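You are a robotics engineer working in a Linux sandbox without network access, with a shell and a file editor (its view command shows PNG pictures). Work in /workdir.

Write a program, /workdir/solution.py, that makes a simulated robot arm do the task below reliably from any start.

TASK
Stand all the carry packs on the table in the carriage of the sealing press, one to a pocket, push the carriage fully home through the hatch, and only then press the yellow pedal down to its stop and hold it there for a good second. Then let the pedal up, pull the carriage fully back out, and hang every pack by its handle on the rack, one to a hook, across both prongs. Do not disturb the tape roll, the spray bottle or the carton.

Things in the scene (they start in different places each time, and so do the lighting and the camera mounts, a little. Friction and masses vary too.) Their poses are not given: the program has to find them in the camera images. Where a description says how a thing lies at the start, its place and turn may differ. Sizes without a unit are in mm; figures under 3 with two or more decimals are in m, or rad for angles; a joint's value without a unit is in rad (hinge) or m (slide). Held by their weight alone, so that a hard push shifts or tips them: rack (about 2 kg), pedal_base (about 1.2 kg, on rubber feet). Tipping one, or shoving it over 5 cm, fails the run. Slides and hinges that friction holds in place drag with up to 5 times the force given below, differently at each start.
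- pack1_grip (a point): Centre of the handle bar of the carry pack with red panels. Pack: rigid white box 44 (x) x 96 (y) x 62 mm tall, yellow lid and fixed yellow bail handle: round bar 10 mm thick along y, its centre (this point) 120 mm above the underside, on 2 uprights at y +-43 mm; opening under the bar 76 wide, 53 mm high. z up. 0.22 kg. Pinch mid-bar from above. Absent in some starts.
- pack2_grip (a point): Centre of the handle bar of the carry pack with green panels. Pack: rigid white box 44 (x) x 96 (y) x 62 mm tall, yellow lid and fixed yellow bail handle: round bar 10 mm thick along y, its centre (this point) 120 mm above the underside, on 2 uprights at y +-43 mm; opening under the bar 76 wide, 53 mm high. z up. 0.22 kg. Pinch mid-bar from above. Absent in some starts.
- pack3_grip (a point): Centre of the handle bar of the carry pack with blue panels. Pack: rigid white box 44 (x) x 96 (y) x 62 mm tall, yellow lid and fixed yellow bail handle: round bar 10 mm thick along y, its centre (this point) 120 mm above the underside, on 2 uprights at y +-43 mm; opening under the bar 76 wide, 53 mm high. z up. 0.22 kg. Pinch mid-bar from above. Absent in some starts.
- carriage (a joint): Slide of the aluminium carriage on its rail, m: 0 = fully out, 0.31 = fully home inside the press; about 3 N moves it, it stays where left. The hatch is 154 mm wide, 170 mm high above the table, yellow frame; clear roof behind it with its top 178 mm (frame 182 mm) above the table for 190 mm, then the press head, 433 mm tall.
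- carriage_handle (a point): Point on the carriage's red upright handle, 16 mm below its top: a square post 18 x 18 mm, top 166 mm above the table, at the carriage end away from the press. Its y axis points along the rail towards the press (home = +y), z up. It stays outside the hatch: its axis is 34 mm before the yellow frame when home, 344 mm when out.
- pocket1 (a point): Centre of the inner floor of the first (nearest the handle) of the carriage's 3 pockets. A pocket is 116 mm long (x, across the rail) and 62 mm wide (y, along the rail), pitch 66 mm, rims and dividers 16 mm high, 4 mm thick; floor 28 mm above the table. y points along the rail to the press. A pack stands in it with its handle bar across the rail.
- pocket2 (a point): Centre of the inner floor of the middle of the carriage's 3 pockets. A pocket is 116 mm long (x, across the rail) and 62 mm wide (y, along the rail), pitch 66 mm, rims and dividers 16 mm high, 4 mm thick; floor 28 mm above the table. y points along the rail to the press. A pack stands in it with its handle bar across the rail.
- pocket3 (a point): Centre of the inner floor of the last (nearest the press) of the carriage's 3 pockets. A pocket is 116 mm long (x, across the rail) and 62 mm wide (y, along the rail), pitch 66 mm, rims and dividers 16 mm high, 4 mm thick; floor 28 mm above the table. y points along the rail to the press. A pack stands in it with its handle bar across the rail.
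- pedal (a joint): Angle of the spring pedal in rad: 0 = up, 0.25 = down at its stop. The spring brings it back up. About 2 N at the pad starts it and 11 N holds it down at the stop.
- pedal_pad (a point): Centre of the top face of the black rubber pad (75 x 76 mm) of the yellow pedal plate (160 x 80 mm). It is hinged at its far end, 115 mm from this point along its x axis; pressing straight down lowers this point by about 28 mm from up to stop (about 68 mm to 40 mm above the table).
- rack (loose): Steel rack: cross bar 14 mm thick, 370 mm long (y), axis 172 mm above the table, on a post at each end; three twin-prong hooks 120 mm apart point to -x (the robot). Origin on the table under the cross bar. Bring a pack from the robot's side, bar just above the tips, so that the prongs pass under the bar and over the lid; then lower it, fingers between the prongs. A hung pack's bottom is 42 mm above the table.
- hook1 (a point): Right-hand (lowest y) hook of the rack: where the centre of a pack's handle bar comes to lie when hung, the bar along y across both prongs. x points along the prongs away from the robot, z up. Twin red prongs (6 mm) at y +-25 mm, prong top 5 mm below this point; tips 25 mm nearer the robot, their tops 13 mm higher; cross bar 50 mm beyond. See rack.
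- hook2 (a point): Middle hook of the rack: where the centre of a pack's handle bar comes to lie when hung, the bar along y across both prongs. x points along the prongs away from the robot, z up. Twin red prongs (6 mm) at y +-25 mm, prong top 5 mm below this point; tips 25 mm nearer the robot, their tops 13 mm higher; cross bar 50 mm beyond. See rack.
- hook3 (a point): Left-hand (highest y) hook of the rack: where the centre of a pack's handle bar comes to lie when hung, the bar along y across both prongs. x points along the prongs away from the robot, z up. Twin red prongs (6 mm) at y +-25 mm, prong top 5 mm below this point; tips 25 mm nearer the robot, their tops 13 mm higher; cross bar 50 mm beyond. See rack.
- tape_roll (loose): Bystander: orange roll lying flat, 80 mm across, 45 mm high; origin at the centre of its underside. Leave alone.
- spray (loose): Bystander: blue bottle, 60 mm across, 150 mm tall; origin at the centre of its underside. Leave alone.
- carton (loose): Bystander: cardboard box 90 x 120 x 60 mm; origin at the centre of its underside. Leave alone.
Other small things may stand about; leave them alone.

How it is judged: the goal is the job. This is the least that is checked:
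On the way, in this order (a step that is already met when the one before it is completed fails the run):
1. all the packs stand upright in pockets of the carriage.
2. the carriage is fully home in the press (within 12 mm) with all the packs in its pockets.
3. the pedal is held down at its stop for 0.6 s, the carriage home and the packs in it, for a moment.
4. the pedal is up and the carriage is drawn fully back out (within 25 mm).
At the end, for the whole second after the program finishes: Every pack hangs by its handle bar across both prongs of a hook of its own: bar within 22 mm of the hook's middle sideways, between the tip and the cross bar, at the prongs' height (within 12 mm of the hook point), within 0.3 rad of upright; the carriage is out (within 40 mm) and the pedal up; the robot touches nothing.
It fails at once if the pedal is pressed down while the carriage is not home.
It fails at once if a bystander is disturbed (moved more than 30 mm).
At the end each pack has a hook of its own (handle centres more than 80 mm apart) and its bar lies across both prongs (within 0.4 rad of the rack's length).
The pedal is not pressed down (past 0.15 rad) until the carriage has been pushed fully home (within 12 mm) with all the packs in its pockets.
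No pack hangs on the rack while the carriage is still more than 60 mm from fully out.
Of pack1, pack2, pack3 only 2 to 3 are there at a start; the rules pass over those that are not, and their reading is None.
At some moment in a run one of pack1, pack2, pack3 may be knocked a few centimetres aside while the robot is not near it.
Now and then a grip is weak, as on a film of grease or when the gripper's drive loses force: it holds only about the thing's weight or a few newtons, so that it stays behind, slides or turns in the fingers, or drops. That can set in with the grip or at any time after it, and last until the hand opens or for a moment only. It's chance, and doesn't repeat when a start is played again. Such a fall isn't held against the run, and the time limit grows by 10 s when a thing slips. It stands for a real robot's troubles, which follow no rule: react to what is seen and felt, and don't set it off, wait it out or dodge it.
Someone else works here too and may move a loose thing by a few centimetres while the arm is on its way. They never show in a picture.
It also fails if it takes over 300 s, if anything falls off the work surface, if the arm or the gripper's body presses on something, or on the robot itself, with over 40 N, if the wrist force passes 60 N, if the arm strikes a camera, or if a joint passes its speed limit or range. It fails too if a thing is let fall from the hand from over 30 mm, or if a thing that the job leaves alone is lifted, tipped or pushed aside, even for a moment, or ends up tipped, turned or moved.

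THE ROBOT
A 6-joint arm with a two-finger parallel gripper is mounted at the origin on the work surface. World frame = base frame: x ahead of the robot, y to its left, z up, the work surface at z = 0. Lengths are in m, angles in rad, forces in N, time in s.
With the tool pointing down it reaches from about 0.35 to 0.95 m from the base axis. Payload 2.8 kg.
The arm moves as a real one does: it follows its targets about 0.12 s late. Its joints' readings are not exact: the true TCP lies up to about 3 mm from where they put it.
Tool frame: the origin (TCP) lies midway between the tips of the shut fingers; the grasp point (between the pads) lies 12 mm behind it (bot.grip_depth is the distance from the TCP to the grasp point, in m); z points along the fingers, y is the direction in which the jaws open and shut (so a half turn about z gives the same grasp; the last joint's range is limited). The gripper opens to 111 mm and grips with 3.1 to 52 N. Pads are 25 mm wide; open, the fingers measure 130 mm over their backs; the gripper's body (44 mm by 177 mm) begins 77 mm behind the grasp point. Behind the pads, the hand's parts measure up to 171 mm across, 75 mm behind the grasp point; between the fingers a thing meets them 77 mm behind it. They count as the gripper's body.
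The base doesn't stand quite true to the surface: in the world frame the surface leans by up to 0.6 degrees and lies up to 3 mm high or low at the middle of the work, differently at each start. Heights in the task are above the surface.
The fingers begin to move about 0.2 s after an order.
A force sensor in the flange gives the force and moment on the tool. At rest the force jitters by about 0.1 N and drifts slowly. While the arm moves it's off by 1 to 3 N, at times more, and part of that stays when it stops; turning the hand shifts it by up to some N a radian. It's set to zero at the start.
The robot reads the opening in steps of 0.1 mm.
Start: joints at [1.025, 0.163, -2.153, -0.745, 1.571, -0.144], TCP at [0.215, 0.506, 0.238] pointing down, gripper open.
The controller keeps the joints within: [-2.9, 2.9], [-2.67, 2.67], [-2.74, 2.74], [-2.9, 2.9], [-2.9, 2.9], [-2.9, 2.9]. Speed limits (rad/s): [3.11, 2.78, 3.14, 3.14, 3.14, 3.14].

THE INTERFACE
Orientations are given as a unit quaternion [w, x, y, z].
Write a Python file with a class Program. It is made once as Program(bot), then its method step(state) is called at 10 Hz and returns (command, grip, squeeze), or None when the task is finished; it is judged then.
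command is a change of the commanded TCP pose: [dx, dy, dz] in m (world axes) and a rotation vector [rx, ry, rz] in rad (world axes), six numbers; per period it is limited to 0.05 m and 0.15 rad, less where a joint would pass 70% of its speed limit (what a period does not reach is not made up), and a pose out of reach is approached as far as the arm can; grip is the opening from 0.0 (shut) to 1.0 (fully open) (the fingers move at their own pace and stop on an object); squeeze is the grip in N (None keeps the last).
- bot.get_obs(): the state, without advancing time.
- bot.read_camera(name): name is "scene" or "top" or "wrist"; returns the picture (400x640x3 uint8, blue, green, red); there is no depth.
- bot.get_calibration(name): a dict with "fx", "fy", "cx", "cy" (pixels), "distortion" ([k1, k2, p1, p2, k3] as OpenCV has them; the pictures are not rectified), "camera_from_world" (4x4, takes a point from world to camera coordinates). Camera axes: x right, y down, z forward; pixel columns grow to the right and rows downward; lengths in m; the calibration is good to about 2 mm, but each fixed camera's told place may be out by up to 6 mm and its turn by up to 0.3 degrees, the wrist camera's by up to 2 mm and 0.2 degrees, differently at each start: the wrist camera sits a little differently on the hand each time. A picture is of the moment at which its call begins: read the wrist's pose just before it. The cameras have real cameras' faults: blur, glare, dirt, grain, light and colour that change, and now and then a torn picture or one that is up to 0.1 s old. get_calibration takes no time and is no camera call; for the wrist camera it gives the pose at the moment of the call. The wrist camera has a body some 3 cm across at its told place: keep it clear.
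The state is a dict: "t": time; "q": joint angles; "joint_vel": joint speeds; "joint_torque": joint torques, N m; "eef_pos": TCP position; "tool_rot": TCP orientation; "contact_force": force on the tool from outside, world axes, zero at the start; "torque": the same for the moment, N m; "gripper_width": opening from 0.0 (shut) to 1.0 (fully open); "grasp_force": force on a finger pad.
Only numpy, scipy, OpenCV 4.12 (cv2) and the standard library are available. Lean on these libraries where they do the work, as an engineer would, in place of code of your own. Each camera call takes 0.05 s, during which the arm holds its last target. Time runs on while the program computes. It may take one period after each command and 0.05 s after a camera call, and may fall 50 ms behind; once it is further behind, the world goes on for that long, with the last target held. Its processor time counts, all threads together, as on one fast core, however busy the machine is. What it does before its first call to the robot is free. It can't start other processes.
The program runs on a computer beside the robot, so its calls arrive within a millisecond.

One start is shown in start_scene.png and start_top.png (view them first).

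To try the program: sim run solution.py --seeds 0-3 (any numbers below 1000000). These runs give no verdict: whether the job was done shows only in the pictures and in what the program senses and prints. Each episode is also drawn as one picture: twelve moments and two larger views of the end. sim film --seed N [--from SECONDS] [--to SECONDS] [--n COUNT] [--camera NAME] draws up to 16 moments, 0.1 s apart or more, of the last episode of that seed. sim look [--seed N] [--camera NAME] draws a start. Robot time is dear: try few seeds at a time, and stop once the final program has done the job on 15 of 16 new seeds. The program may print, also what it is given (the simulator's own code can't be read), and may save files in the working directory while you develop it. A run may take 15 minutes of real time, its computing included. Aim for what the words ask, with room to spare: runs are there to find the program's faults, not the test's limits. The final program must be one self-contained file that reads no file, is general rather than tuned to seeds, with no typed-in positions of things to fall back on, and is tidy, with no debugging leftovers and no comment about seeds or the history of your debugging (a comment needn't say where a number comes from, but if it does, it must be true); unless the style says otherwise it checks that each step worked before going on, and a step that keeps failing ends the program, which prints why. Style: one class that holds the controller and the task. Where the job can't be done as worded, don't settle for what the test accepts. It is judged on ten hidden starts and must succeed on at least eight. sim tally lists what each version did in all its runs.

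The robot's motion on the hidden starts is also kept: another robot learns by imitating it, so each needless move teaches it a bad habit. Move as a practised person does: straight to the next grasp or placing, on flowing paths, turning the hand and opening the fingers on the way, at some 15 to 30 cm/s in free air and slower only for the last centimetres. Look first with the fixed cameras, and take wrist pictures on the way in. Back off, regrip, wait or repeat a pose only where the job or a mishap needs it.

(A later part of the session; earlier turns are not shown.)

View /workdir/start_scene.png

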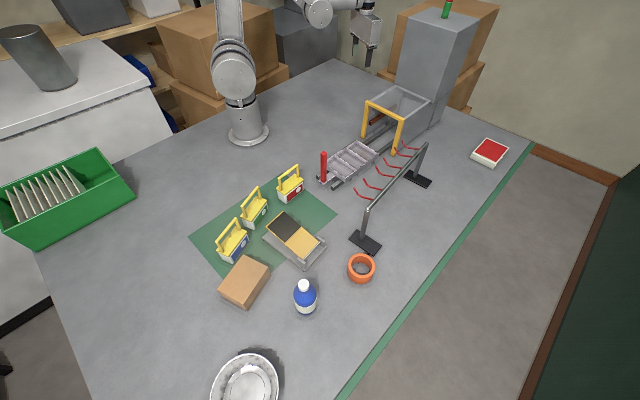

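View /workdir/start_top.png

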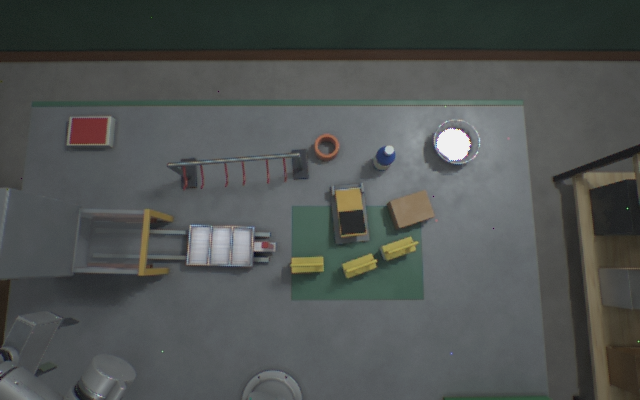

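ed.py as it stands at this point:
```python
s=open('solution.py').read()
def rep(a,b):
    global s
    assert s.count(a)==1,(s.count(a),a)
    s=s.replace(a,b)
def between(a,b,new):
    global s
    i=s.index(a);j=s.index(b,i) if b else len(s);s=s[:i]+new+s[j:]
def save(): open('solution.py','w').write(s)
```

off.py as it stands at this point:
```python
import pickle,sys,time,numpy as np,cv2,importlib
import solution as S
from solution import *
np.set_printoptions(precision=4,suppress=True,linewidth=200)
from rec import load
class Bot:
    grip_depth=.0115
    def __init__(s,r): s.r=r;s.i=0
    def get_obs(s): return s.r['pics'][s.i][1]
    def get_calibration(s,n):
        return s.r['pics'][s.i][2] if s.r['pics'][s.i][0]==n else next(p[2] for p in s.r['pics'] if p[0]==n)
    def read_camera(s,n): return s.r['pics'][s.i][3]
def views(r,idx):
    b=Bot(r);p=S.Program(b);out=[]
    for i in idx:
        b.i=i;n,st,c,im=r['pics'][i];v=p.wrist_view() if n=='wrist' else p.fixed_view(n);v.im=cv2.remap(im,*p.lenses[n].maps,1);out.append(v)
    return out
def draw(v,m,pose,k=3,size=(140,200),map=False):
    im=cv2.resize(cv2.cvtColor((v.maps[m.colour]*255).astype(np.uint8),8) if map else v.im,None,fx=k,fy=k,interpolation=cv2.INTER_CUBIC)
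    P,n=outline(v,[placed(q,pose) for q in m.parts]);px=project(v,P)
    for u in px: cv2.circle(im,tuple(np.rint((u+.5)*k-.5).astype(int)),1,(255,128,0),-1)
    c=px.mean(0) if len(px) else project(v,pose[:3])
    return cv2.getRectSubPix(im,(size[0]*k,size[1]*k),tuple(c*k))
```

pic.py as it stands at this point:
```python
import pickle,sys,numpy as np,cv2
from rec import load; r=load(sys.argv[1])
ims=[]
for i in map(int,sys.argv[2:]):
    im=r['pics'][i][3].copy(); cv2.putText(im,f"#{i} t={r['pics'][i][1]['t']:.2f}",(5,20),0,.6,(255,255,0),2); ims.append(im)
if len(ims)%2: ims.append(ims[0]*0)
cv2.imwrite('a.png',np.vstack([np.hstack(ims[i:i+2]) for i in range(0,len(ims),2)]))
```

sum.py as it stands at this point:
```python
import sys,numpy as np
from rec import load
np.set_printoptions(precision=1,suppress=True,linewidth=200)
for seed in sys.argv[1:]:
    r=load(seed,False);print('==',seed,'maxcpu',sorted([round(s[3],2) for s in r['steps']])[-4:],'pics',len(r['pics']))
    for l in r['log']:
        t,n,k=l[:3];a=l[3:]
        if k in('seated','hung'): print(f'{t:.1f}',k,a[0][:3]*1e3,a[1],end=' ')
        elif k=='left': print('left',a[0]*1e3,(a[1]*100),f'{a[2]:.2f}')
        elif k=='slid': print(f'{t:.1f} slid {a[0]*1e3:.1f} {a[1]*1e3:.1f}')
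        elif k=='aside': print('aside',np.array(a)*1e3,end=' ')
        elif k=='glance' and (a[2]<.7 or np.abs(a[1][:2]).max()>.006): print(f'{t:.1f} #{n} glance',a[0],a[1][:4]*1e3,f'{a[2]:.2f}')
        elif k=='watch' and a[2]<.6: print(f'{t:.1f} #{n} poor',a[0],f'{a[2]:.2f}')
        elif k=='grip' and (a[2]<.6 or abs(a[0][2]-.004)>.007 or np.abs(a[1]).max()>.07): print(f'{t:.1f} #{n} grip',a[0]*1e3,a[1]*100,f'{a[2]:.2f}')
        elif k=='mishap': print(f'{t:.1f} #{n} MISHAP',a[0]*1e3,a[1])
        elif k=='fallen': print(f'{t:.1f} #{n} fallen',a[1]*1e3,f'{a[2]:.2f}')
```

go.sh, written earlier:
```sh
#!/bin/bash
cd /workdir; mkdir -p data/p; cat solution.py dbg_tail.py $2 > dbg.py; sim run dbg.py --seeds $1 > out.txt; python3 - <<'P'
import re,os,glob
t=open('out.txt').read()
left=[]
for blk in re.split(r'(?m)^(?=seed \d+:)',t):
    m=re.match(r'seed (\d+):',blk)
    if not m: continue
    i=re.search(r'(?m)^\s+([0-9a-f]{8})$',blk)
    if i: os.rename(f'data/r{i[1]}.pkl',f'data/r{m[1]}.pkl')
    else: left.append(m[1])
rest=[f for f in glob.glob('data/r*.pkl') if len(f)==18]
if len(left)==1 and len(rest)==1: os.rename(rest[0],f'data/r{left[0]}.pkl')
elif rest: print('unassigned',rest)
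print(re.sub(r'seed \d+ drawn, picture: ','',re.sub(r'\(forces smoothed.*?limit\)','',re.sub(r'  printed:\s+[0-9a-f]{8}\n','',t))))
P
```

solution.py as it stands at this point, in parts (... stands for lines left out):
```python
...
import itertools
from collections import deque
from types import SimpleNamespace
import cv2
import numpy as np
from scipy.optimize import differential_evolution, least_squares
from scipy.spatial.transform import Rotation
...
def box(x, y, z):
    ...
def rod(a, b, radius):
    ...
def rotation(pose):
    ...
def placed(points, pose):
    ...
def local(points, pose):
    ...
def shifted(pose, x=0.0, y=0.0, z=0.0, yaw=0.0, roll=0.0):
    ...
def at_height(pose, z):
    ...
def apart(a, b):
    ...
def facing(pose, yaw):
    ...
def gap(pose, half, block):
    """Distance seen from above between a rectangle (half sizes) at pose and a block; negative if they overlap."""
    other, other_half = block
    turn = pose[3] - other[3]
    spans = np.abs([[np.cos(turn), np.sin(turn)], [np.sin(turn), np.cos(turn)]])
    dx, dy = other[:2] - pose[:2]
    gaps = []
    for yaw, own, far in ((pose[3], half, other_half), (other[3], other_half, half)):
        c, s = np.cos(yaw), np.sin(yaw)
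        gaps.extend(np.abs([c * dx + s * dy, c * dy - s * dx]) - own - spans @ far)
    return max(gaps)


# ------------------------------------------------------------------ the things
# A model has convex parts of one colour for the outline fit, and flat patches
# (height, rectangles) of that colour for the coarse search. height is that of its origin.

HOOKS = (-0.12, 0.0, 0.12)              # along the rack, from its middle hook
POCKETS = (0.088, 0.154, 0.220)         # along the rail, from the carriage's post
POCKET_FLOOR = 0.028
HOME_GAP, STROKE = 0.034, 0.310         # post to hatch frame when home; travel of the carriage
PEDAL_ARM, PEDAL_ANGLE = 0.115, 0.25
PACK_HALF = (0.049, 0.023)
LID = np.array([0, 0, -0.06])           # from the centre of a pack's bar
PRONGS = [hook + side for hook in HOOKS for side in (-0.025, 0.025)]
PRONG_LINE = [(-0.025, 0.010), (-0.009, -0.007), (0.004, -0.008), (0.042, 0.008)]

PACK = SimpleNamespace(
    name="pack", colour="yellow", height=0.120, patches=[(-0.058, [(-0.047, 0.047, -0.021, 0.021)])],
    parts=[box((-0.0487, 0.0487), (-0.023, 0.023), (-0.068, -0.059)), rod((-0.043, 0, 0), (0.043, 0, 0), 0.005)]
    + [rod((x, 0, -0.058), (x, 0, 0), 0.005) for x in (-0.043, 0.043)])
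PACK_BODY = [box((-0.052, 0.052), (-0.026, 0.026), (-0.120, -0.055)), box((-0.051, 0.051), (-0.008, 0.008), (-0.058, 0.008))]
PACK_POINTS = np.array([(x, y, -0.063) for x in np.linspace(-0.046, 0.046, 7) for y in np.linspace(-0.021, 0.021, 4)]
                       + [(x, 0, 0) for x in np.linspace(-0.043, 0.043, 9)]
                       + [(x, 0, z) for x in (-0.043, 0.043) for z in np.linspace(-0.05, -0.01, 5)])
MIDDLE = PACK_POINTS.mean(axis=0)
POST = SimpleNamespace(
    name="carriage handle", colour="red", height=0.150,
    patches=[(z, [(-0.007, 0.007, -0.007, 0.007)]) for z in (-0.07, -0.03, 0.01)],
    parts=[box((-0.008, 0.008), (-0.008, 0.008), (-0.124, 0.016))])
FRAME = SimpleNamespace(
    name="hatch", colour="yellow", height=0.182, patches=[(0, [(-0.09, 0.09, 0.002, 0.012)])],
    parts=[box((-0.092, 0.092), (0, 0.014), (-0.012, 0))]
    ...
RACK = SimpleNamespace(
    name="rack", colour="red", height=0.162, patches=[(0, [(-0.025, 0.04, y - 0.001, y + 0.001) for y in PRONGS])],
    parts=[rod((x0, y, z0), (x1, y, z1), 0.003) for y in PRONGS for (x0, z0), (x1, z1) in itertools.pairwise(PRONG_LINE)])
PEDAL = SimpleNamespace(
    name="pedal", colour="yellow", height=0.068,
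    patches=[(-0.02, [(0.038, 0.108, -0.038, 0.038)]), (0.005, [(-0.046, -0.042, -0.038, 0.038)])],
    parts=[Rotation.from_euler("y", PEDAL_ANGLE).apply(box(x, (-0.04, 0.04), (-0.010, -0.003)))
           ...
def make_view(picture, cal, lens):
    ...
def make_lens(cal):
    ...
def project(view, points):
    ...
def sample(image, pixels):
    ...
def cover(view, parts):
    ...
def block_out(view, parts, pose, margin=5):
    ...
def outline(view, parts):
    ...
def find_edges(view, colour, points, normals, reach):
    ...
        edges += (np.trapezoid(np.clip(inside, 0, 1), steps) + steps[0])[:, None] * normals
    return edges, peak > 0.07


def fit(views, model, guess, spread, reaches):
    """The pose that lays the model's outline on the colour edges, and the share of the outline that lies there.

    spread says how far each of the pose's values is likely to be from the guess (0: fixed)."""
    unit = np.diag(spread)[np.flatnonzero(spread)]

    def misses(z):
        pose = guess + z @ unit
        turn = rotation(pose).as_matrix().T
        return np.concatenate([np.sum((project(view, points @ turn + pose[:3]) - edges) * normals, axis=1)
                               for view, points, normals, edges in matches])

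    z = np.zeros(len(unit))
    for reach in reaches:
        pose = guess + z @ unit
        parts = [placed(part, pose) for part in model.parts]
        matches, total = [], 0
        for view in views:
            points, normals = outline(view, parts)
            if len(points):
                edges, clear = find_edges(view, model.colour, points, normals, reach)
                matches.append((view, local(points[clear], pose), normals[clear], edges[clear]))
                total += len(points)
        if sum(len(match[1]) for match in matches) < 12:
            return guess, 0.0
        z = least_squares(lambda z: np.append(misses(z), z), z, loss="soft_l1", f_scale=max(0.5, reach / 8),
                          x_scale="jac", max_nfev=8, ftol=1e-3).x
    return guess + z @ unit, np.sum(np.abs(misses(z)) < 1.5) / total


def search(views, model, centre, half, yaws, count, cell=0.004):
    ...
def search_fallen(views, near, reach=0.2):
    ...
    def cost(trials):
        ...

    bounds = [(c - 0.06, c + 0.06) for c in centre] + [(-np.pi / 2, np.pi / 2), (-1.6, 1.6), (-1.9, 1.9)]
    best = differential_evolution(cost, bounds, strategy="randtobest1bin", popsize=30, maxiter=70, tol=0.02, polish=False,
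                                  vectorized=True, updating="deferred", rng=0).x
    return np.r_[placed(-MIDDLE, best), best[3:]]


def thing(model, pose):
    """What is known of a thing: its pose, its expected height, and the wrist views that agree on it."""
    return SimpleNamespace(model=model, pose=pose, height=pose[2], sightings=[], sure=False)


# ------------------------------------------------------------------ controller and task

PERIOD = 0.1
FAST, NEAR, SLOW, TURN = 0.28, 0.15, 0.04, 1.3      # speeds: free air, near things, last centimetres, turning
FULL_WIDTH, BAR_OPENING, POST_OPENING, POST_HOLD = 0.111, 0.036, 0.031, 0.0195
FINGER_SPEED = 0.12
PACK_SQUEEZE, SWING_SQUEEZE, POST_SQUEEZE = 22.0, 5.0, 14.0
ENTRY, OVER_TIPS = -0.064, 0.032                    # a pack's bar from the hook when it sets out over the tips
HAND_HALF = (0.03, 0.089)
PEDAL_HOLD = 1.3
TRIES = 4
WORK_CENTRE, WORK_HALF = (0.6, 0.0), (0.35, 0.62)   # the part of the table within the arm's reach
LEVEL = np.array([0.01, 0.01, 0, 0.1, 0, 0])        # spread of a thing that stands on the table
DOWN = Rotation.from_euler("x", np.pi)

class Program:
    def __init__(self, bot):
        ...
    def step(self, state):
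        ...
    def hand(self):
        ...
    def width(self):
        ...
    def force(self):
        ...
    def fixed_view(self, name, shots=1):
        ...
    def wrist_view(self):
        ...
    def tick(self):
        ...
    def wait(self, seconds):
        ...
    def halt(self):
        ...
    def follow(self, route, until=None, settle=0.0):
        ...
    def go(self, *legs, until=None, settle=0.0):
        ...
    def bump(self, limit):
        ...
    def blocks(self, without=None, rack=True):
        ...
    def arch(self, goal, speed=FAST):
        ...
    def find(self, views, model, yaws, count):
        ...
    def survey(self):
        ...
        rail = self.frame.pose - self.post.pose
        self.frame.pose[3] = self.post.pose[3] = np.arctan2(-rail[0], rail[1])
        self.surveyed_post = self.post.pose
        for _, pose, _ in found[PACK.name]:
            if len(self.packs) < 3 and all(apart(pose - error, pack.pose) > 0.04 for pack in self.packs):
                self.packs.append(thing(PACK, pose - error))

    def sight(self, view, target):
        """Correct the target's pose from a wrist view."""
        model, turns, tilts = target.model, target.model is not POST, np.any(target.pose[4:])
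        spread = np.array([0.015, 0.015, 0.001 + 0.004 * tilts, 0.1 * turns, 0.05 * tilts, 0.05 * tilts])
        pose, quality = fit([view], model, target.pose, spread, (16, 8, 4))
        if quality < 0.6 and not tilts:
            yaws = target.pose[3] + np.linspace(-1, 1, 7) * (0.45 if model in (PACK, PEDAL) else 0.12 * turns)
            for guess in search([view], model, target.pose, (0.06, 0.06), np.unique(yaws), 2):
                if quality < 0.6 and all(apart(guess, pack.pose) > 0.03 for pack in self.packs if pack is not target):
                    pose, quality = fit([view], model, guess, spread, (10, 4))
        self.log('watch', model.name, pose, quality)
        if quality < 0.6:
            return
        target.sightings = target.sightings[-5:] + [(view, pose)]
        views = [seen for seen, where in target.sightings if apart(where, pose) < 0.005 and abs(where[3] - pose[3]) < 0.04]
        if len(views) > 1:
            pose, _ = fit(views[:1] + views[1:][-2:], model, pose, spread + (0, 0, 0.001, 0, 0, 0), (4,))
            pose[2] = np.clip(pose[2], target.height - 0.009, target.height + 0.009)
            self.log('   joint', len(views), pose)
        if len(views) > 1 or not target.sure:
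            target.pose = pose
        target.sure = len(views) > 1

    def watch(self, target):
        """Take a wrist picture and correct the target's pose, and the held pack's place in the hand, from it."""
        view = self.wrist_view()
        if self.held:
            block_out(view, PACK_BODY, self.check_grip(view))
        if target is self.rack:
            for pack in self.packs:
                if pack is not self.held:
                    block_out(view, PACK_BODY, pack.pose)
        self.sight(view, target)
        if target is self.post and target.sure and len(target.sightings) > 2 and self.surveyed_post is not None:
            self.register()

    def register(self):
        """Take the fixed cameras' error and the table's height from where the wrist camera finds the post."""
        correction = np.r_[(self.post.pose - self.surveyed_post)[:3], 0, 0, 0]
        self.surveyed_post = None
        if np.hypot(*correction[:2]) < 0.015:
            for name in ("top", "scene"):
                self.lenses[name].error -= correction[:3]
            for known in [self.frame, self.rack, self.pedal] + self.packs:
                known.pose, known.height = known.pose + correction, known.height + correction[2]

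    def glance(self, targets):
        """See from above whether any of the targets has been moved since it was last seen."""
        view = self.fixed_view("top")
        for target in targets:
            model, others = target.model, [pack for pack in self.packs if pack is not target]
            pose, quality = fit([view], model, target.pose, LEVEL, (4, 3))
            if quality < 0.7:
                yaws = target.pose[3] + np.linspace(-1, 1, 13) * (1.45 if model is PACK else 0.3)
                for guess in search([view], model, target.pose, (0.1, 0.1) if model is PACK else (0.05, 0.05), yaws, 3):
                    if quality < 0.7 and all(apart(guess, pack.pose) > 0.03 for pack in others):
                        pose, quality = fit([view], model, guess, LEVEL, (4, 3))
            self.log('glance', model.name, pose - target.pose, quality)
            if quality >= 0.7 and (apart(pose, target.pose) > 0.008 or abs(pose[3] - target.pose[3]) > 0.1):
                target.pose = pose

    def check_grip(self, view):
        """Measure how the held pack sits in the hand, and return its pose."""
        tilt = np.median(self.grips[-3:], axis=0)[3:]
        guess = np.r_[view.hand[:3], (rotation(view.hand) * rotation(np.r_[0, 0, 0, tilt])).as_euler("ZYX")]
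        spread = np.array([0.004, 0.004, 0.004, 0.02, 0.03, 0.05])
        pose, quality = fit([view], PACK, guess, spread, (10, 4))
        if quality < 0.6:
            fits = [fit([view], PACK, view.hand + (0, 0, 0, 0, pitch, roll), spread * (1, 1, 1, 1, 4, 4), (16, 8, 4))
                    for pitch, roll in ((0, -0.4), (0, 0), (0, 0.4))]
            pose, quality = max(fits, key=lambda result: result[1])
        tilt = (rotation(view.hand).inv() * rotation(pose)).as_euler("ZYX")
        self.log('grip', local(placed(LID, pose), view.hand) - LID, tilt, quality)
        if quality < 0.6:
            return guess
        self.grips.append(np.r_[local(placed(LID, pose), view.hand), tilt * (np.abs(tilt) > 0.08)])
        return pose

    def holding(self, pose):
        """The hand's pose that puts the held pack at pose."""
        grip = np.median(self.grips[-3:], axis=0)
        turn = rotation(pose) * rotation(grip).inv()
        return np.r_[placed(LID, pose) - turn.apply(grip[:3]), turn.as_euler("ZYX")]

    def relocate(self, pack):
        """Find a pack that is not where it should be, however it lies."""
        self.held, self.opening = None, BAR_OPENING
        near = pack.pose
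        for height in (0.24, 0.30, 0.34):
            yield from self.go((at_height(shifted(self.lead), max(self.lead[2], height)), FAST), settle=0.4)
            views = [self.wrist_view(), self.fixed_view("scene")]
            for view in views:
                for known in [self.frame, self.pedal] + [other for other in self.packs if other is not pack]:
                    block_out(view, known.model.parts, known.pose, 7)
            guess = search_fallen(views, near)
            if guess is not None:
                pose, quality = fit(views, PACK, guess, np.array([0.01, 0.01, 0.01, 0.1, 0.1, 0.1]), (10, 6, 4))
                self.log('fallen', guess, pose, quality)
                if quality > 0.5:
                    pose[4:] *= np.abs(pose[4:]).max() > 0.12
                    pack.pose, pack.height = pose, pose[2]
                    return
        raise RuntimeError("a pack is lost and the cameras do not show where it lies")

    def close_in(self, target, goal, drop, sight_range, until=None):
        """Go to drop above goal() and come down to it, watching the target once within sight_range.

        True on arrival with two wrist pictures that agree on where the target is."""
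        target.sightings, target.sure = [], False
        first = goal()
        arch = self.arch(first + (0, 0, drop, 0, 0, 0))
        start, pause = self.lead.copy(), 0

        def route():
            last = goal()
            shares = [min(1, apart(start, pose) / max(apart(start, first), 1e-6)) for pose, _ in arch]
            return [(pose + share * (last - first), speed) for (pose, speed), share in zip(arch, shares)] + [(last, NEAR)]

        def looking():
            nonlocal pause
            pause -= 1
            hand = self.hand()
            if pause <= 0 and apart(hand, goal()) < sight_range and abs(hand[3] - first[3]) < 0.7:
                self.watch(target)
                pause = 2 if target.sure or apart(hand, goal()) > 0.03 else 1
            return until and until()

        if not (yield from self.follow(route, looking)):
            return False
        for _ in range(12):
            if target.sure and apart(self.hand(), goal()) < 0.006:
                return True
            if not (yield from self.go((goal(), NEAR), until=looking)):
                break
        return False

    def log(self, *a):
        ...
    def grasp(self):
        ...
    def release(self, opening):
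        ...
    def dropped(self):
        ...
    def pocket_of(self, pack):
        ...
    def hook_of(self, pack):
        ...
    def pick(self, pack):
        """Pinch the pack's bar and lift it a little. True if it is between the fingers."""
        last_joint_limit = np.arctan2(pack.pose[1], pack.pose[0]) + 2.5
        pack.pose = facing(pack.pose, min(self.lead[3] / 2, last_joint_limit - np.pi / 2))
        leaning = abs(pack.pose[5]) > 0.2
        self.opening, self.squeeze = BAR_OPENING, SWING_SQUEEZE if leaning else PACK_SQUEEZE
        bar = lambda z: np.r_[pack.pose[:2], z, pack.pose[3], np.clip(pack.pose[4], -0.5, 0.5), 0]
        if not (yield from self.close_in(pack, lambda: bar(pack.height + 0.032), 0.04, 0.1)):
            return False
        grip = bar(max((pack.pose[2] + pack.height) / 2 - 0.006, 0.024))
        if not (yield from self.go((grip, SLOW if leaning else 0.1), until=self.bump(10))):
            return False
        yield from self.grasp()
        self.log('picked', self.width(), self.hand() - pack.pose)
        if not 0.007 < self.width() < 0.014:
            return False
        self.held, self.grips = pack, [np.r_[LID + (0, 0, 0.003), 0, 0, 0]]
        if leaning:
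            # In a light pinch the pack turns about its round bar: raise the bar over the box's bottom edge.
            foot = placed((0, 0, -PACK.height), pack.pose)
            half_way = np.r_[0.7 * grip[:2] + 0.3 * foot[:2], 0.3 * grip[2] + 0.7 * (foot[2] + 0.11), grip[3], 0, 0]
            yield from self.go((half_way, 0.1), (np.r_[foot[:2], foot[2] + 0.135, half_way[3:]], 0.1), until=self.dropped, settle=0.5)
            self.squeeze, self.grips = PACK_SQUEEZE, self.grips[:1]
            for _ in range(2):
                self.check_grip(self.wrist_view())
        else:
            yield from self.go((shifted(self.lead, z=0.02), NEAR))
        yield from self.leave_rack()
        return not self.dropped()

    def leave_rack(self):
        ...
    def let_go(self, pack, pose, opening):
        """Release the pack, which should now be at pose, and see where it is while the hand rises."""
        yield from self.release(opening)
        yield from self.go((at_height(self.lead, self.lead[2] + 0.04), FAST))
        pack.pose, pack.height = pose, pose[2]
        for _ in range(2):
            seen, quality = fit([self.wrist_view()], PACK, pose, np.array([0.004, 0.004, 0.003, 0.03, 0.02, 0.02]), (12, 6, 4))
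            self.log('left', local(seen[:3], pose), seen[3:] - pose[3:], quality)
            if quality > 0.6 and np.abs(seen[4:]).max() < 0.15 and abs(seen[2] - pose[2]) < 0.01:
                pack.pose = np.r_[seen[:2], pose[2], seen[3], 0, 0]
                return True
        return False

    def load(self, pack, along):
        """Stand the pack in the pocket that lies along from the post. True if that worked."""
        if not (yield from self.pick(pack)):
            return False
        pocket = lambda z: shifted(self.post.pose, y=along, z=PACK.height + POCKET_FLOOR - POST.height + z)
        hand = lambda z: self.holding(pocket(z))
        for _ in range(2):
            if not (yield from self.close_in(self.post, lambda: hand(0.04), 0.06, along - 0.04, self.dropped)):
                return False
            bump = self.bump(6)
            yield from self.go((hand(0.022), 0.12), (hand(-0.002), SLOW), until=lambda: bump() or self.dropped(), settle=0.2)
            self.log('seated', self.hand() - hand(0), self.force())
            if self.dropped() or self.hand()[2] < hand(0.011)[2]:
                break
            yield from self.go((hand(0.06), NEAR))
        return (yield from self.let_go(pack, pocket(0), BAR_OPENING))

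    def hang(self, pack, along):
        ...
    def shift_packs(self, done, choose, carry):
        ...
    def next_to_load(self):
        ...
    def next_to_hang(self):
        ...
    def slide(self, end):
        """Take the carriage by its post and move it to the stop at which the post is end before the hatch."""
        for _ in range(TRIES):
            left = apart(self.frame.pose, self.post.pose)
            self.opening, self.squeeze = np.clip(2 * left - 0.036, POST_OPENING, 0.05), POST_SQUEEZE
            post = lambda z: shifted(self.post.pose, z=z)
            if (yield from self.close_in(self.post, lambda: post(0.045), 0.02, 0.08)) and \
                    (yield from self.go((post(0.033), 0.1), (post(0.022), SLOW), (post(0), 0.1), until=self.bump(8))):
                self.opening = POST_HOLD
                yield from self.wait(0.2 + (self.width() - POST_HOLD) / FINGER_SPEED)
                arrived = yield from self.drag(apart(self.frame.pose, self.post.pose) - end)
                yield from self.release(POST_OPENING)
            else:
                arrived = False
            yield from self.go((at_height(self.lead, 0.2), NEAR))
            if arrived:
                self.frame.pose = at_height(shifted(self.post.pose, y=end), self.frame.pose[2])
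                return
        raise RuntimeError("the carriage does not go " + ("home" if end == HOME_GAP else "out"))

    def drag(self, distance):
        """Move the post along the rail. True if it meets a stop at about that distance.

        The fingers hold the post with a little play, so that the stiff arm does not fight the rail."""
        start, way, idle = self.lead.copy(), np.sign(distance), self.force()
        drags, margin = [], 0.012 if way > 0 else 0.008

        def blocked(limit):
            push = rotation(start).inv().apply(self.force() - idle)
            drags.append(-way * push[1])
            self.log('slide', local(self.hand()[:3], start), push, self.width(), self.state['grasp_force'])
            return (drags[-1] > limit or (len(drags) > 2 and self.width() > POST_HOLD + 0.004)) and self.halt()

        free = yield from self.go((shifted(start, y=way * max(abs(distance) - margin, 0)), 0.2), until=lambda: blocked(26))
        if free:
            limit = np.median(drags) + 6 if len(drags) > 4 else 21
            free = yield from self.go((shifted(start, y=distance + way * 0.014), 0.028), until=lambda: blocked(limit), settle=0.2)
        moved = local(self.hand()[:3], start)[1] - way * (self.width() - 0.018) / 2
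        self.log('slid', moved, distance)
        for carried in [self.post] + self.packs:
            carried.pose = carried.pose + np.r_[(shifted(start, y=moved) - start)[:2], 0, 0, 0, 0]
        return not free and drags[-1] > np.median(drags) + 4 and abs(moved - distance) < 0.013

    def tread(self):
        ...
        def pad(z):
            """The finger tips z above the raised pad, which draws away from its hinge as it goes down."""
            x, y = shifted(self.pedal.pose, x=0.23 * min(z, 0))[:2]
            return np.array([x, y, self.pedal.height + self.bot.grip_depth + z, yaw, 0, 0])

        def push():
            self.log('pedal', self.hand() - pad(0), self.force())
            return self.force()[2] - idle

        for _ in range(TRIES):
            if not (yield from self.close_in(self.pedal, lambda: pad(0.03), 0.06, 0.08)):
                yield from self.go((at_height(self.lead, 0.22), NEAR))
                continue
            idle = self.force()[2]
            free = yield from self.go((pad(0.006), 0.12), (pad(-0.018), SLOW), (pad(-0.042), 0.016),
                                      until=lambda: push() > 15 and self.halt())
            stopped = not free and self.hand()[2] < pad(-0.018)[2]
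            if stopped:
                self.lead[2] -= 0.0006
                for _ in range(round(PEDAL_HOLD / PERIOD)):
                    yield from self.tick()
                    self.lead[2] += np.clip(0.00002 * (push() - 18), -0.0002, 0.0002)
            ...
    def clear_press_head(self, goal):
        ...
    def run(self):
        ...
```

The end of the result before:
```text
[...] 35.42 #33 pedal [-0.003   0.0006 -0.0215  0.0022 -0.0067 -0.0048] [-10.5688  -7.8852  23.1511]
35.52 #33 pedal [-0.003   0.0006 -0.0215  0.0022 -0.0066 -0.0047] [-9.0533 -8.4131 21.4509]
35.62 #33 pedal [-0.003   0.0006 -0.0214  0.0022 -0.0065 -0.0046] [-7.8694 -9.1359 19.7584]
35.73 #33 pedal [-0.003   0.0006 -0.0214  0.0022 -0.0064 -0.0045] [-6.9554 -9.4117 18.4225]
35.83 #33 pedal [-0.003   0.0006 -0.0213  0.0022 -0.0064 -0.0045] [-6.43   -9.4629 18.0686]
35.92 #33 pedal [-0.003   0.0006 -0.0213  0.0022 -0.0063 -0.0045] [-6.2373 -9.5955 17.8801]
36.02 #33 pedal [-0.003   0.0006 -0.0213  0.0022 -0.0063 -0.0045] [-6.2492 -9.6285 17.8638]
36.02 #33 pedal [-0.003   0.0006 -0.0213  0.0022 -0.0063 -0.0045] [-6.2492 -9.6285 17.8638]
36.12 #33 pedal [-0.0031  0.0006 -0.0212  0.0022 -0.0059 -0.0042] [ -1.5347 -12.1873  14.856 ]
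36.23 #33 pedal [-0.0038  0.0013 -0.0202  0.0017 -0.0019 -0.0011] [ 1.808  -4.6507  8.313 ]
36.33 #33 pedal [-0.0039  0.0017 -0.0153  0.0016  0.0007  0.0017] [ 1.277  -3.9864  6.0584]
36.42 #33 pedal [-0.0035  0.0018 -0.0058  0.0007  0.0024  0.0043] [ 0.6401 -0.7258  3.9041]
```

```bash
cd /workdir; python3 - <<'E'
from ed import *
rep('''(0: fixed)."""
    unit = np.diag(spread)[np.flatnonzero(spread)]
''','''(0: fixed). Blur and
    reflections make things look a little fatter or thinner, so that is fitted too, as the last unknown."""
    unit = np.vstack([np.diag(spread)[np.flatnonzero(spread)], np.zeros(6)])
''')
rep("for view, points, normals, edges in matches])","for view, points, normals, edges in matches]) + FAT * z[-1]")
rep("def fit(","FAT = 0.3\ndef fit(")
save()
E
cat > t5.py <<'E'
from off import *
for seed in (0,1,3,11):
    r=load(seed);print('seed',seed)
    W=[l for l in r['log'] if l[2]=='watch' and l[3]=='carriage handle']
    groups=[];last=-9
    for l in W:
        if l[0]-last>1.5: groups.append([])
        groups[-1].append(l);last=l[0]
    for G in groups[:4]:
        V=views(r,[l[1] for l in G]);g=G[-1][4].copy();g[2]=.15
        for v in V:
            if r['pics'][G[0][1]][1]['gripper_width']<.12: block_out(v,PACK_BODY,v.hand)
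        for fat in(0,.3):
            S.FAT=fat
            one=[fit([v],POST,g,np.array([.015,.015,0,0,0,0]),(16,8,4)) for v in V]
            j=fit(V,POST,g,np.array([.015,.015,.005,0,0,0]),(8,4,4))
            print('  ',fat,' '.join(f'({p[0]*1e3:.1f},{p[1]*1e3:.1f} {q:.1f})' for p,q in one),'joint',(j[0][:3]*1e3).round(1),round(j[1],2), [round((v.hand[1]-g[1])*1e3) for v in V] if fat else '')
    W=[l for l in r['log'] if l[2]=='watch' and l[3]=='pack'][:9]
    for fat in (0,.3):
        S.FAT=fat
        print('  packs z',[round(1e3*fit([v],PACK,l[4],np.array([.015,.015,.01,.1,0,0]),(8,4,4))[0][2],1).item() for l,v in zip(W,views(r,[l[1] for l in W]))])
    print('  picked z',[round(1e3*(r['pics'][l[1]][1]['eef_pos'][2]*0+[s for s in r['steps'] if s[0]['t']<=l[0]][-1][0]['eef_pos'][2]+.0115),1).item() for l in r['log'] if l[2] in('picked','seated')][:6])
E
OMP_NUM_THREADS=1 python3 t5.py; python3 pic.py 1 7 8 10 15 17 19
```

View /workdir/a.png

```text
seed 0
   0 (420.6,-54.9 0.9) (420.6,-54.8 0.9) (420.4,-54.7 0.8) (421.0,-53.5 0.8) joint [419.6 -56.5 147.3] 0.82 
   0.3 (420.5,-55.0 0.9) (420.5,-54.9 0.8) (420.2,-54.9 0.9) (421.0,-52.5 0.8) joint [420.9 -53.8 151.4] 0.86 [105, 152, 193, 214]
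   0 (420.6,-53.2 0.9) (418.1,-36.0 0.9) (420.7,-53.7 0.9) joint [421.2 -52.8 151.3] 0.55 
   0.3 (420.2,-54.0 0.9) (418.0,-36.1 0.9) (420.7,-53.7 0.9) joint [421.2 -52.8 151.7] 0.55 [61, 108, 144]
   0 (420.6,-52.4 1.0) (420.6,-52.8 0.8) (420.7,-53.1 0.9) joint [421.7 -51.8 153. ] 0.91 
   0.3 (420.5,-52.8 1.0) (420.7,-52.7 0.8) (420.7,-53.1 0.9) joint [421.8 -51.7 153.4] 0.89 [48, 77, 86]
   0 (420.8,-52.9 0.9) (421.2,-51.6 0.8) joint [422.8 -51.  154.2] 0.9 
   0.3 (420.9,-52.8 0.9) (421.2,-51.7 0.8) joint [422.7 -51.1 154. ] 0.9 [71, 27]
  packs z [120.0, 119.6, 120.5, 120.6, 130.4, 121.1]
  packs z [120.0, 117.7, 118.1, 119.2, 129.9, 118.7]
  picked z [115.5, 145.1, 113.6, 143.7, 114.0, 144.1]
seed 1
   0 (422.2,59.3 0.8) (422.3,59.2 0.9) (422.5,59.9 0.9) (422.6,60.2 0.9) joint [421.2  55.4 142.3] 0.86 
   0.3 (422.1,58.5 0.9) (422.2,59.1 0.9) (422.5,59.9 0.9) (422.9,61.4 0.9) joint [421.9  57.8 147.3] 0.88 [67, 119, 170, 209]
   0 (421.2,56.3 0.0) (422.7,60.7 0.9) (423.1,60.7 1.0) joint [422.6  59.9 148.6] 0.77 
   0.3 (421.2,56.3 0.0) (422.7,60.6 0.9) (423.1,60.6 1.0) joint [423.   60.9 150.6] 0.78 [49, 97, 137]
   0 (422.9,61.1 0.9) (423.0,61.0 1.0) (423.2,60.9 1.0) joint [422.8  60.6 148.8] 0.95 
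   0.3 (422.5,60.4 1.0) (423.0,61.0 1.0) (423.1,60.8 1.0) joint [423.2  61.1 150.7] 0.95 [55, 79, 84]
   0 (423.4,61.1 0.9) (423.0,61.5 1.0) joint [423.4  61.4 150.2] 0.92 
   0.3 (423.4,61.1 0.9) (423.1,61.5 1.0) joint [423.9  61.9 151.8] 0.92 [70, 27]
  packs z [120.0, 119.3, 121.1, 122.9, 118.6, 119.2, 124.6, 126.4, 123.2]
  packs z [120.0, 116.8, 121.6, 122.5, 115.8, 119.4, 128.5, 129.1, 125.4]
  picked z [116.3, 144.0, 111.3, 138.5, 112.8, 139.8]
seed 3
   0 (471.6,10.7 1.0) (472.2,11.1 1.0) (472.5,11.6 1.0) (472.8,12.3 1.0) (472.9,11.7 1.0) joint [471.8   9.2 146.3] 1.0 
   0.3 (471.6,10.5 1.0) (472.2,11.0 1.0) (472.5,11.6 1.0) (472.8,12.3 1.0) (473.0,12.0 1.0) joint [471.8   9.4 146.8] 1.0 [55, 108, 160, 205, 219]
   0 (475.9,19.6 1.0) (472.6,11.4 1.0) (472.9,11.8 1.0) joint [473.2  12.4 151.1] 0.77 
   0.3 (475.7,19.2 1.0) (472.6,11.4 1.0) (472.9,11.7 1.0) joint [476.3  18.  161.3] 0.74 [60, 108, 148]
   0 (471.9,10.6 1.0) (472.6,11.0 1.0) joint [472.   10.4 148.8] 0.99 
   0.3 (471.8,10.3 1.0) (472.6,11.0 1.0) joint [472.   10.4 148.8] 0.99 [51, 78]
   0 (473.4,11.3 1.0) (473.0,10.6 1.0) joint [472.6  10.4 148.2] 1.0 
   0.3 (473.3,11.3 1.0) (473.0,10.6 1.0) joint [472.5  10.4 148. ] 1.0 [71, 26]
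  packs z [118.4, 116.7, 122.2, 124.4, 118.3, 113.9, 144.6, 143.2, 145.1]
  packs z [110.5, 116.2, 122.7, 124.5, 118.1, 114.5, 146.4, 143.3, 144.8]
  picked z [113.5, 144.0, 113.8, 146.2, 109.1, 142.6]
seed 11
   0 (455.8,-78.9 0.9) (455.6,-78.0 0.9) (455.4,-76.7 0.8) (454.5,-78.5 1.0) joint [451.9 -85.3 138. ] 0.92 
   0.3 (455.8,-79.2 1.0) (455.6,-78.3 1.0) (455.3,-77.1 1.0) (455.1,-77.0 1.0) joint [453.2 -82.5 142.9] 0.94 [103, 149, 193, 215]
   0 (455.0,-78.8 1.0) (455.3,-78.0 1.0) (455.4,-77.1 0.9) (455.8,-76.2 0.9) joint [453.1 -81.  142.9] 0.97 
   0.3 (455.0,-78.9 1.0) (455.3,-78.2 1.0) (455.4,-77.3 1.0) (455.8,-76.4 1.0) joint [453.2 -80.8 143.5] 0.98 [49, 97, 136, 150]
   0 (454.5,-78.4 1.0) (459.3,-69.0 0.7) (455.6,-77.4 0.9) joint [453.8 -78.8 145.8] 0.58 
   0.3 (454.4,-78.6 1.0) (459.1,-69.6 0.9) (455.5,-77.5 1.0) joint [453.8 -78.8 145.7] 0.58 [47, 75, 84]
   0 (456.2,-76.9 0.8) (455.9,-78.1 0.9) joint [454.2 -78.9 145.3] 0.9 
   0.3 (456.2,-77.0 0.9) (456.0,-78.0 0.9) joint [454.6 -78.6 146.1] 0.9 [74, 30]
  packs z [120.0, 116.3, 118.2, 118.1, 117.0, 117.3, 112.9, 116.6]
  packs z [120.0, 114.0, 119.3, 117.8, 114.3, 116.9, 113.4, 117.6]
  picked z [114.0, 140.7, 108.9, 136.7, 107.4, 134.0]
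```

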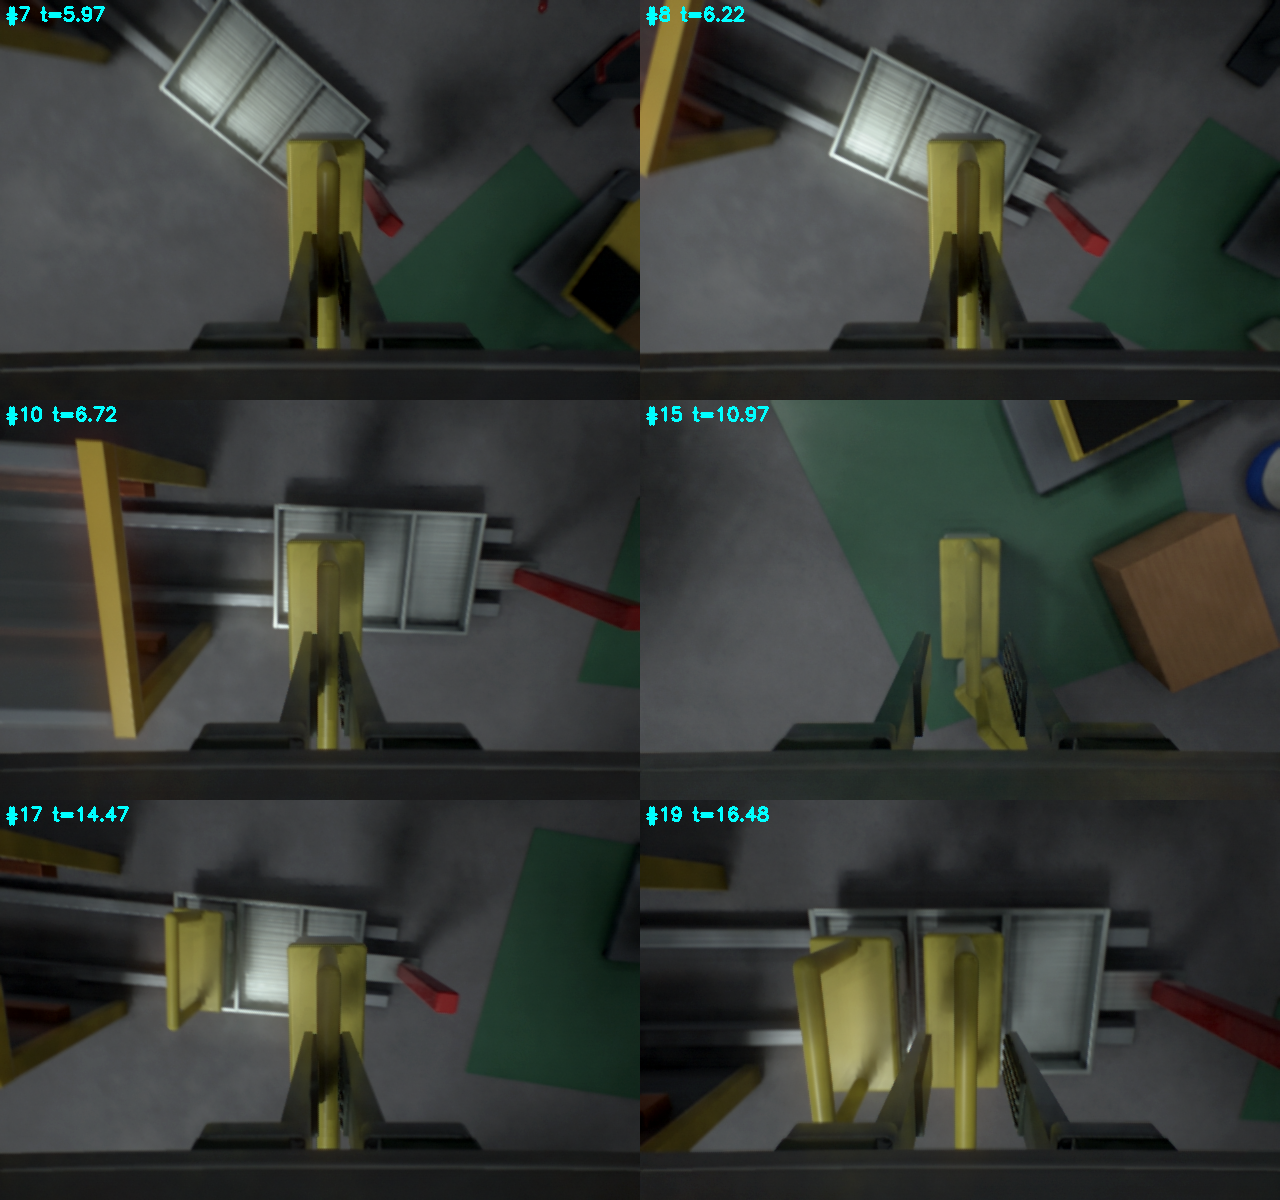

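```bash
cd /workdir; python3 - <<'E'
from ed import *
rep('''(0: fixed). Blur and
    reflections make things look a little fatter or thinner, so that is fitted too, as the last unknown."""
    unit = np.vstack([np.diag(spread)[np.flatnonzero(spread)], np.zeros(6)])
''','''(0: fixed)."""
    unit = np.diag(spread)[np.flatnonzero(spread)]
''')
rep(" + FAT * z[-1]","");rep("FAT = 0.3\n","")
between("def thing(","# ------------------------------------------------------------------ controller",'''def thing(model, pose):
    """What is known of a thing: its pose, its wrist sightings on this approach, and whether the last was confirmed."""
    return SimpleNamespace(model=model, pose=pose, sightings=[], sure=False)


''')
between("    def sight(","    def watch(",'''    def sight(self, view, target):
        """Correct the target's pose from a wrist view. A picture may be torn or old, so two have to agree."""
        model, tilted = target.model, np.any(target.pose[4:])
        spread = np.array([0.015, 0.015, 0.003 * (tilted or model is RACK), 0.1 * (model is not POST), 0.05 * tilted, 0.05 * tilted])
        pose, quality = fit([view], model, target.pose, spread, (16, 8, 4))
        if quality < 0.7 and not tilted:
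            turn = {PACK.name: 0.45, PEDAL.name: 0.45, RACK.name: 0.12, POST.name: 0}[model.name]
            for guess in search([view], model, target.pose, (0.06, 0.06), np.unique(target.pose[3] + turn * np.linspace(-1, 1, 7)), 2):
                if quality < 0.7 and all(apart(guess, pack.pose) > 0.03 for pack in self.packs if pack is not target):
                    pose, quality = max((pose, quality), fit([view], model, guess, spread, (10, 4)), key=lambda result: result[1])
        self.log('watch', model.name, pose, quality)
        if quality > 0.55:
            target.sightings.append(pose)
            alike = [seen for seen in target.sightings[-5:] if apart(seen, pose) < 0.004 and abs(seen[3] - pose[3]) < 0.05]
            target.sure = len(alike) > 1
            if target.sure:
                target.pose = np.median(alike[-3:], axis=0)

''')
between("    def register(","    def glance(",'''    def register(self):
        """Take the fixed cameras' error from where the wrist camera finds the post."""
        correction, self.surveyed_post = self.post.pose - self.surveyed_post, None
        if np.linalg.norm(correction) < 0.015:
            for name in ("top", "scene"):
                self.lenses[name].error -= correction[:3]
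            for known in [self.frame, self.rack, self.pedal] + self.packs:
                known.pose = known.pose + correction

''')
rep("pause = 2 if target.sure or apart(hand, goal()) > 0.03 else 1","pause = 2 if target.sure else 1")
rep("apart(self.hand(), goal()) < 0.006:","apart(self.hand(), goal()) < 0.005:")
rep("pack.pose, pack.height = pose, pose[2]\n                    return","pack.pose = pose\n                    return")
rep("        pack.pose, pack.height = pose, pose[2]\n","        pack.pose = pose\n")
rep("pose[4:] *= np.abs(pose[4:]).max() > 0.12","""if np.abs(pose[4:]).max() < 0.1:
                        pose[4:] = 0
                        pose[2] = PACK.height if pose[2] < PACK.height + 0.012 else pose[2]""")
rep("bar(pack.height + 0.032)","bar(pack.pose[2] + 0.032)")
rep("max((pack.pose[2] + pack.height) / 2 - 0.006, 0.024)","max(pack.pose[2] - GRIP_DEPTH, 0.024)")
rep("LID + (0, 0, 0.003)","LID + (0, 0, GRIP_DEPTH)")
rep("HAND_HALF =","GRIP_DEPTH = 0.006                                  # a pack's bar above the grasp point\nHAND_HALF =")
rep('''        pocket = lambda z: shifted(self.post.pose, y=along, z=PACK.height + POCKET_FLOOR - POST.height + z)
        hand = lambda z: self.holding(pocket(z))
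''','''
        def pocket(z):
            # A pack that sits a little high or low in the hand shows that the table lies that much high or low.
            table = np.clip(self.grip()[2] - LID[2] - GRIP_DEPTH, -0.005, 0.008)
            return at_height(shifted(self.post.pose, y=along), table + POCKET_FLOOR + PACK.height + z)

        hand = lambda z: self.holding(pocket(z))
''')
rep("(hand(-0.002), SLOW)","(hand(-0.001), SLOW)")
rep("hand(0.011)[2]","hand(0.007)[2]")
rep("tilt = np.median(self.grips[-3:], axis=0)[3:]\n","tilt = self.grip()[3:]\n")
rep("        grip = np.median(self.grips[-3:], axis=0)\n","        grip = self.grip()\n")
rep("    def check_grip(",'''    def grip(self):
        """The pose of the held pack's lid in the hand's frame."""
        return np.median(self.grips[-3:], axis=0)

    def check_grip(''')
rep("self.pedal.height + self.bot","PEDAL.height + self.bot")
between("            left = apart(self.frame","                self.opening = POST_HOLD",'''            to_hatch = apart(self.frame.pose, self.post.pose)
            self.opening, self.squeeze = (POST_OPENING if to_hatch < 0.05 else 0.046), POST_SQUEEZE
            post = lambda z: shifted(self.post.pose, z=z)
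            if (yield from self.close_in(self.post, lambda: post(0.058), 0.015, 0.1)) and \\
                    (yield from self.go((post(0.04), 0.1), (post(0.026), 0.06), (post(0), 0.12), until=self.bump(8))):
''')
rep("self.drag(apart(self.frame.pose, self.post.pose) - end)","self.drag(1 if end == HOME_GAP else -1, apart(self.frame.pose, self.post.pose) - end)")
rep("def drag(self, distance):","def drag(self, way, distance):")
rep("start, way, idle = self.lead.copy(), np.sign(distance), self.force()","start, idle = self.lead.copy(), self.force()")
rep("max(abs(distance) - margin, 0)","max(way * distance - margin, 0)")
rep("way * 0.014), 0.028)","way * 0.022), 0.028)")
rep("< 0.013\n","< 0.02\n")
rep("yield from self.go((at_height(self.lead, 0.2), NEAR))\n            if arrived","yield from self.go((at_height(self.lead, 0.21), 0.2))\n            if arrived")
rep("(pad(-0.018), SLOW), (pad(-0.042), 0.016)","(pad(-0.019), SLOW), (pad(-0.044), 0.012)")
rep("pad(-0.018)[2]","pad(-0.016)[2]")
rep("                self.lead[2] -= 0.0006\n","")
rep("np.clip(0.00002 * (push() - 18), -0.0002, 0.0002)","np.clip(0.00002 * (push() - 19), -0.0002, 0.0002)")
save()
E
./go.sh 0,2,4,11; python3 sum.py 0 2 4 11
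```

```text
seed 0: ran (64.23 s, 0.33 s of it while the program computed)
  peaks : {'wrist_N': 31.06, 'joint_speed': 0.58}; upsets: ['pack1 knocked at 52.8 s']
seed 2: ran (64.14 s, 0.29 s of it while the program computed)
  peaks : {'wrist_N': 39.92, 'joint_speed': 0.6}; upsets: ['pack1 was moved 19 mm at 4.0 s', 'pack3 knocked at 58.8 s']
seed 4: ran (50.19 s, 0.19 s of it while the program computed)
  peaks : {'wrist_N': 39.58, 'joint_speed': 0.54}
seed 11: ran (69.97 s, 0.52 s of it while the program computed)
  peaks : {'wrist_N': 37.56, 'joint_speed': 0.57}; upsets: ['pack3 knocked at 29.3 s']
/workdir/pics/film_41_0.png
/workdir/pics/film_41_2.png
/workdir/pics/film_41_4.png
/workdir/pics/film_41_11.png
4 run

== 0 maxcpu [0.11, 0.13, 0.16, 0.64] pics 70
8.2 seated [0.5 0.3 2.4] [ 0.5 -8.6 18.9] left [2.1 0.3 2.6] [0.7 0.7 1. ] 0.98
15.8 seated [1.8 0.4 1.5] [ 2.5 -7.3 17.9] left [2.1 0.4 1.9] [0.9 0.5 0.8] 0.98
23.5 seated [1.9 0.1 1.6] [ 1.5 -7.  20.3] left [2.3 0.2 2. ] [1.3 0.4 0.6] 0.98
28.3 slid 279.2 277.6
40.1 slid -311.6 -310.6
41.7 #42 poor pack 0.49
aside [-110.    16.1   -8.2   15.7] 47.8 hung [-0.9  0.6  2.6] [ -0.4 -16.2  -3.4] left [ 0.3  1.2 -2. ] [-0.3  0.6  0.3] 0.93
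48.3 #49 glance rack [ 1.5 41.5  0.  36.2] 0.28
aside [ 0.  50.9 50.9 74.9] 54.9 hung [-1.1  0.4  1.7] [-4.4  0.7 -2.2] left [ 2.4 -1.8 -2.8] [ 1.7  0.4 -0.8] 0.91
55.4 #58 glance rack [36.1 -1.4  0.  37.3] 0.33
aside [ 0.  20.3 20.3 19.9] 61.7 hung [-1.1  0.5  1.8] [-3.5 -0.1 -3.3] left [ 2.1 -1.2 -4.1] [ 0.8 -0.5 -0.5] 0.92
== 2 maxcpu [0.1, 0.1, 0.15, 0.71] pics 77
7.9 seated [1.1 0.6 0.9] [-5.1 -2.9 11.3] left [ 1.1 -0.   2.7] [ 0.9 -0.1  0.7] 1.00
8.4 #12 glance pack [ 16.7   4.5   0.  -40.9] 0.94
13.4 #16 grip [-3.7  1.1 -4.1] [-0.1  1.8  2.1] 0.87
13.5 #17 grip [-3.4  1.1 -3.7] [0.4 2.6 1.7] 0.90
13.8 #18 grip [-3.1  0.5 -4. ] [-0.   0.7  1.1] 0.97
15.3 seated [0.7 0.3 0.5] [-4.1 -1.3  8. ] left [ 2.3 -1.   0.9] [0.7 1.1 0.7] 1.00
22.9 seated [1.1 0.6 1. ] [-5.5 -1.4 13.6] left [ 2.2 -0.3  1.5] [ 1.2 -0.   0.7] 0.98
27.7 slid 285.9 283.6
30.0 #35 poor pedal 0.25
30.2 #36 poor pedal 0.15
30.5 #38 poor pedal 0.58
30.7 #39 poor pedal 0.52
40.1 slid -310.6 -310.0
aside [-80.   17.2   0.3  24.3] 47.6 hung [-0.9  0.9  2.9] [-4.   0.5 -2.7] left [ 1.2  1.5 -4.1] [ 0.1  3.  -0.2] 0.93
48.1 #53 glance rack [-0.8 -6.6  0.  11.8] 0.73
aside [ 0.  45.3 45.3 69.3] 54.8 hung [-1.   0.4  1.8] [-0.4  0.4 -1.7] left [ 2.7  0.8 -3.1] [ 1.3  1.5 -0.1] 0.91
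55.3 #64 glance rack [ 2.7 47.9  0.   7. ] 0.32
aside [ 0.  19.8 19.8 19.5] 61.6 hung [-1.1  0.6  1.8] [ 0.5 -0.  -2.9] left [ 2.4 -1.1 -5.1] [ 1.7  0.7 -1. ] 0.92
== 4 maxcpu [0.08, 0.09, 0.1, 0.49] pics 60
3.6 #6 poor pack 0.50
3.8 #7 poor pack 0.54
8.8 seated [-0.   0.4 -0.2] [ 0.6  4.9 -2.5] left [-0.4  0.6  0. ] [ 0.5  0.  -0. ] 0.96
11.2 #14 poor pack 0.57
16.4 seated [-0.1  0.3 -0.2] [ 0.6  5.2 -1.1] left [-2.   1.3  2.5] [ 0.6 -4.8  0.7] 0.98
21.4 slid 286.3 283.9
33.9 slid -310.2 -309.5
aside [ 0.  52.1 52.1 76.1] 40.2 hung [-1.  -0.   1.8] [ 2.3 -0.8 -1.8] left [ 0.8 -0.2 -3.9] [0.7 0.7 4.1] 0.90
aside [ 0.  21.5 21.5 21.3] 47.7 hung [-1.   0.2  1.8] [ 2.2 -1.1 -2.9] left [ 1.1 -0.2 -1.6] [0.6 0.3 2.3] 0.87
== 11 maxcpu [0.11, 0.12, 0.16, 0.66] pics 79
8.5 seated [-0.   0.4 -0.2] [-2.1  1.9 -1.5] left [-2.5  0.9 -0.9] [ 0.4 -4.1  0.1] 0.96
15.6 seated [-0.   0.6 -0.2] [-1.3  2.  -2.4] left [-0.6  0.6 -3.7] [ 0.3 -0.5 -0.1] 0.98
23.3 seated [-0.   0.6 -0.2] [-2.2  1.3 -1.7] left [-0.2  0.7 -3.4] [ 0.7  0.5 -0.8] 1.00
28.5 slid 303.7 299.7
30.7 #35 poor pedal 0.52
30.9 #36 poor pedal 0.59
31.0 #37 poor pedal 0.59
31.3 #38 poor pedal 0.47
40.9 slid -307.7 -307.1
aside [-70.   12.8 -33.3  -9.6] 47.8 hung [ 0.6  4.4 23. ] [1.7 7.5 5.9] aside [-80.   17.6 -30.2  -6.5] 49.8 #51 grip [18.  18.8  8.3] [  0.6 -26.6  34.1] 0.96
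50.0 #52 grip [18.3 19.   8.4] [  0.2 -26.9  34.4] 0.96
50.2 #53 grip [18.3 19.4  8.9] [  0.1 -26.8  35. ] 0.98
50.4 #54 grip [18.3 19.4  8.5] [  0.1 -26.7  34.9] 0.98
50.6 #55 grip [18.2 19.4  8.2] [  0.3 -26.9  35.3] 0.96
53.3 hung [-0.8  0.7  3.5] [1.8 1.  0. ] left [-0.4  0.6 -1.1] [-0.1 -0.5  0.4] 0.88
aside [ 0.  62.3 62.3 86.1] 60.4 hung [-1.   0.3  1.9] [ 1.1 -0.3 -0.9] left [ 1.1 -1.8 -5.1] [ 0.9  1.6 -1.3] 0.91
60.9 #66 glance rack [34.7  2.5  0.  65.5] 0.40
aside [ 0.  21.3 21.3 21.1] 67.5 hung [-1.   0.4  1.9] [ 1.  -0.4 -2.6] left [ 1.2 -1.4 -5.5] [ 1.   2.1 -0.9] 0.91
```

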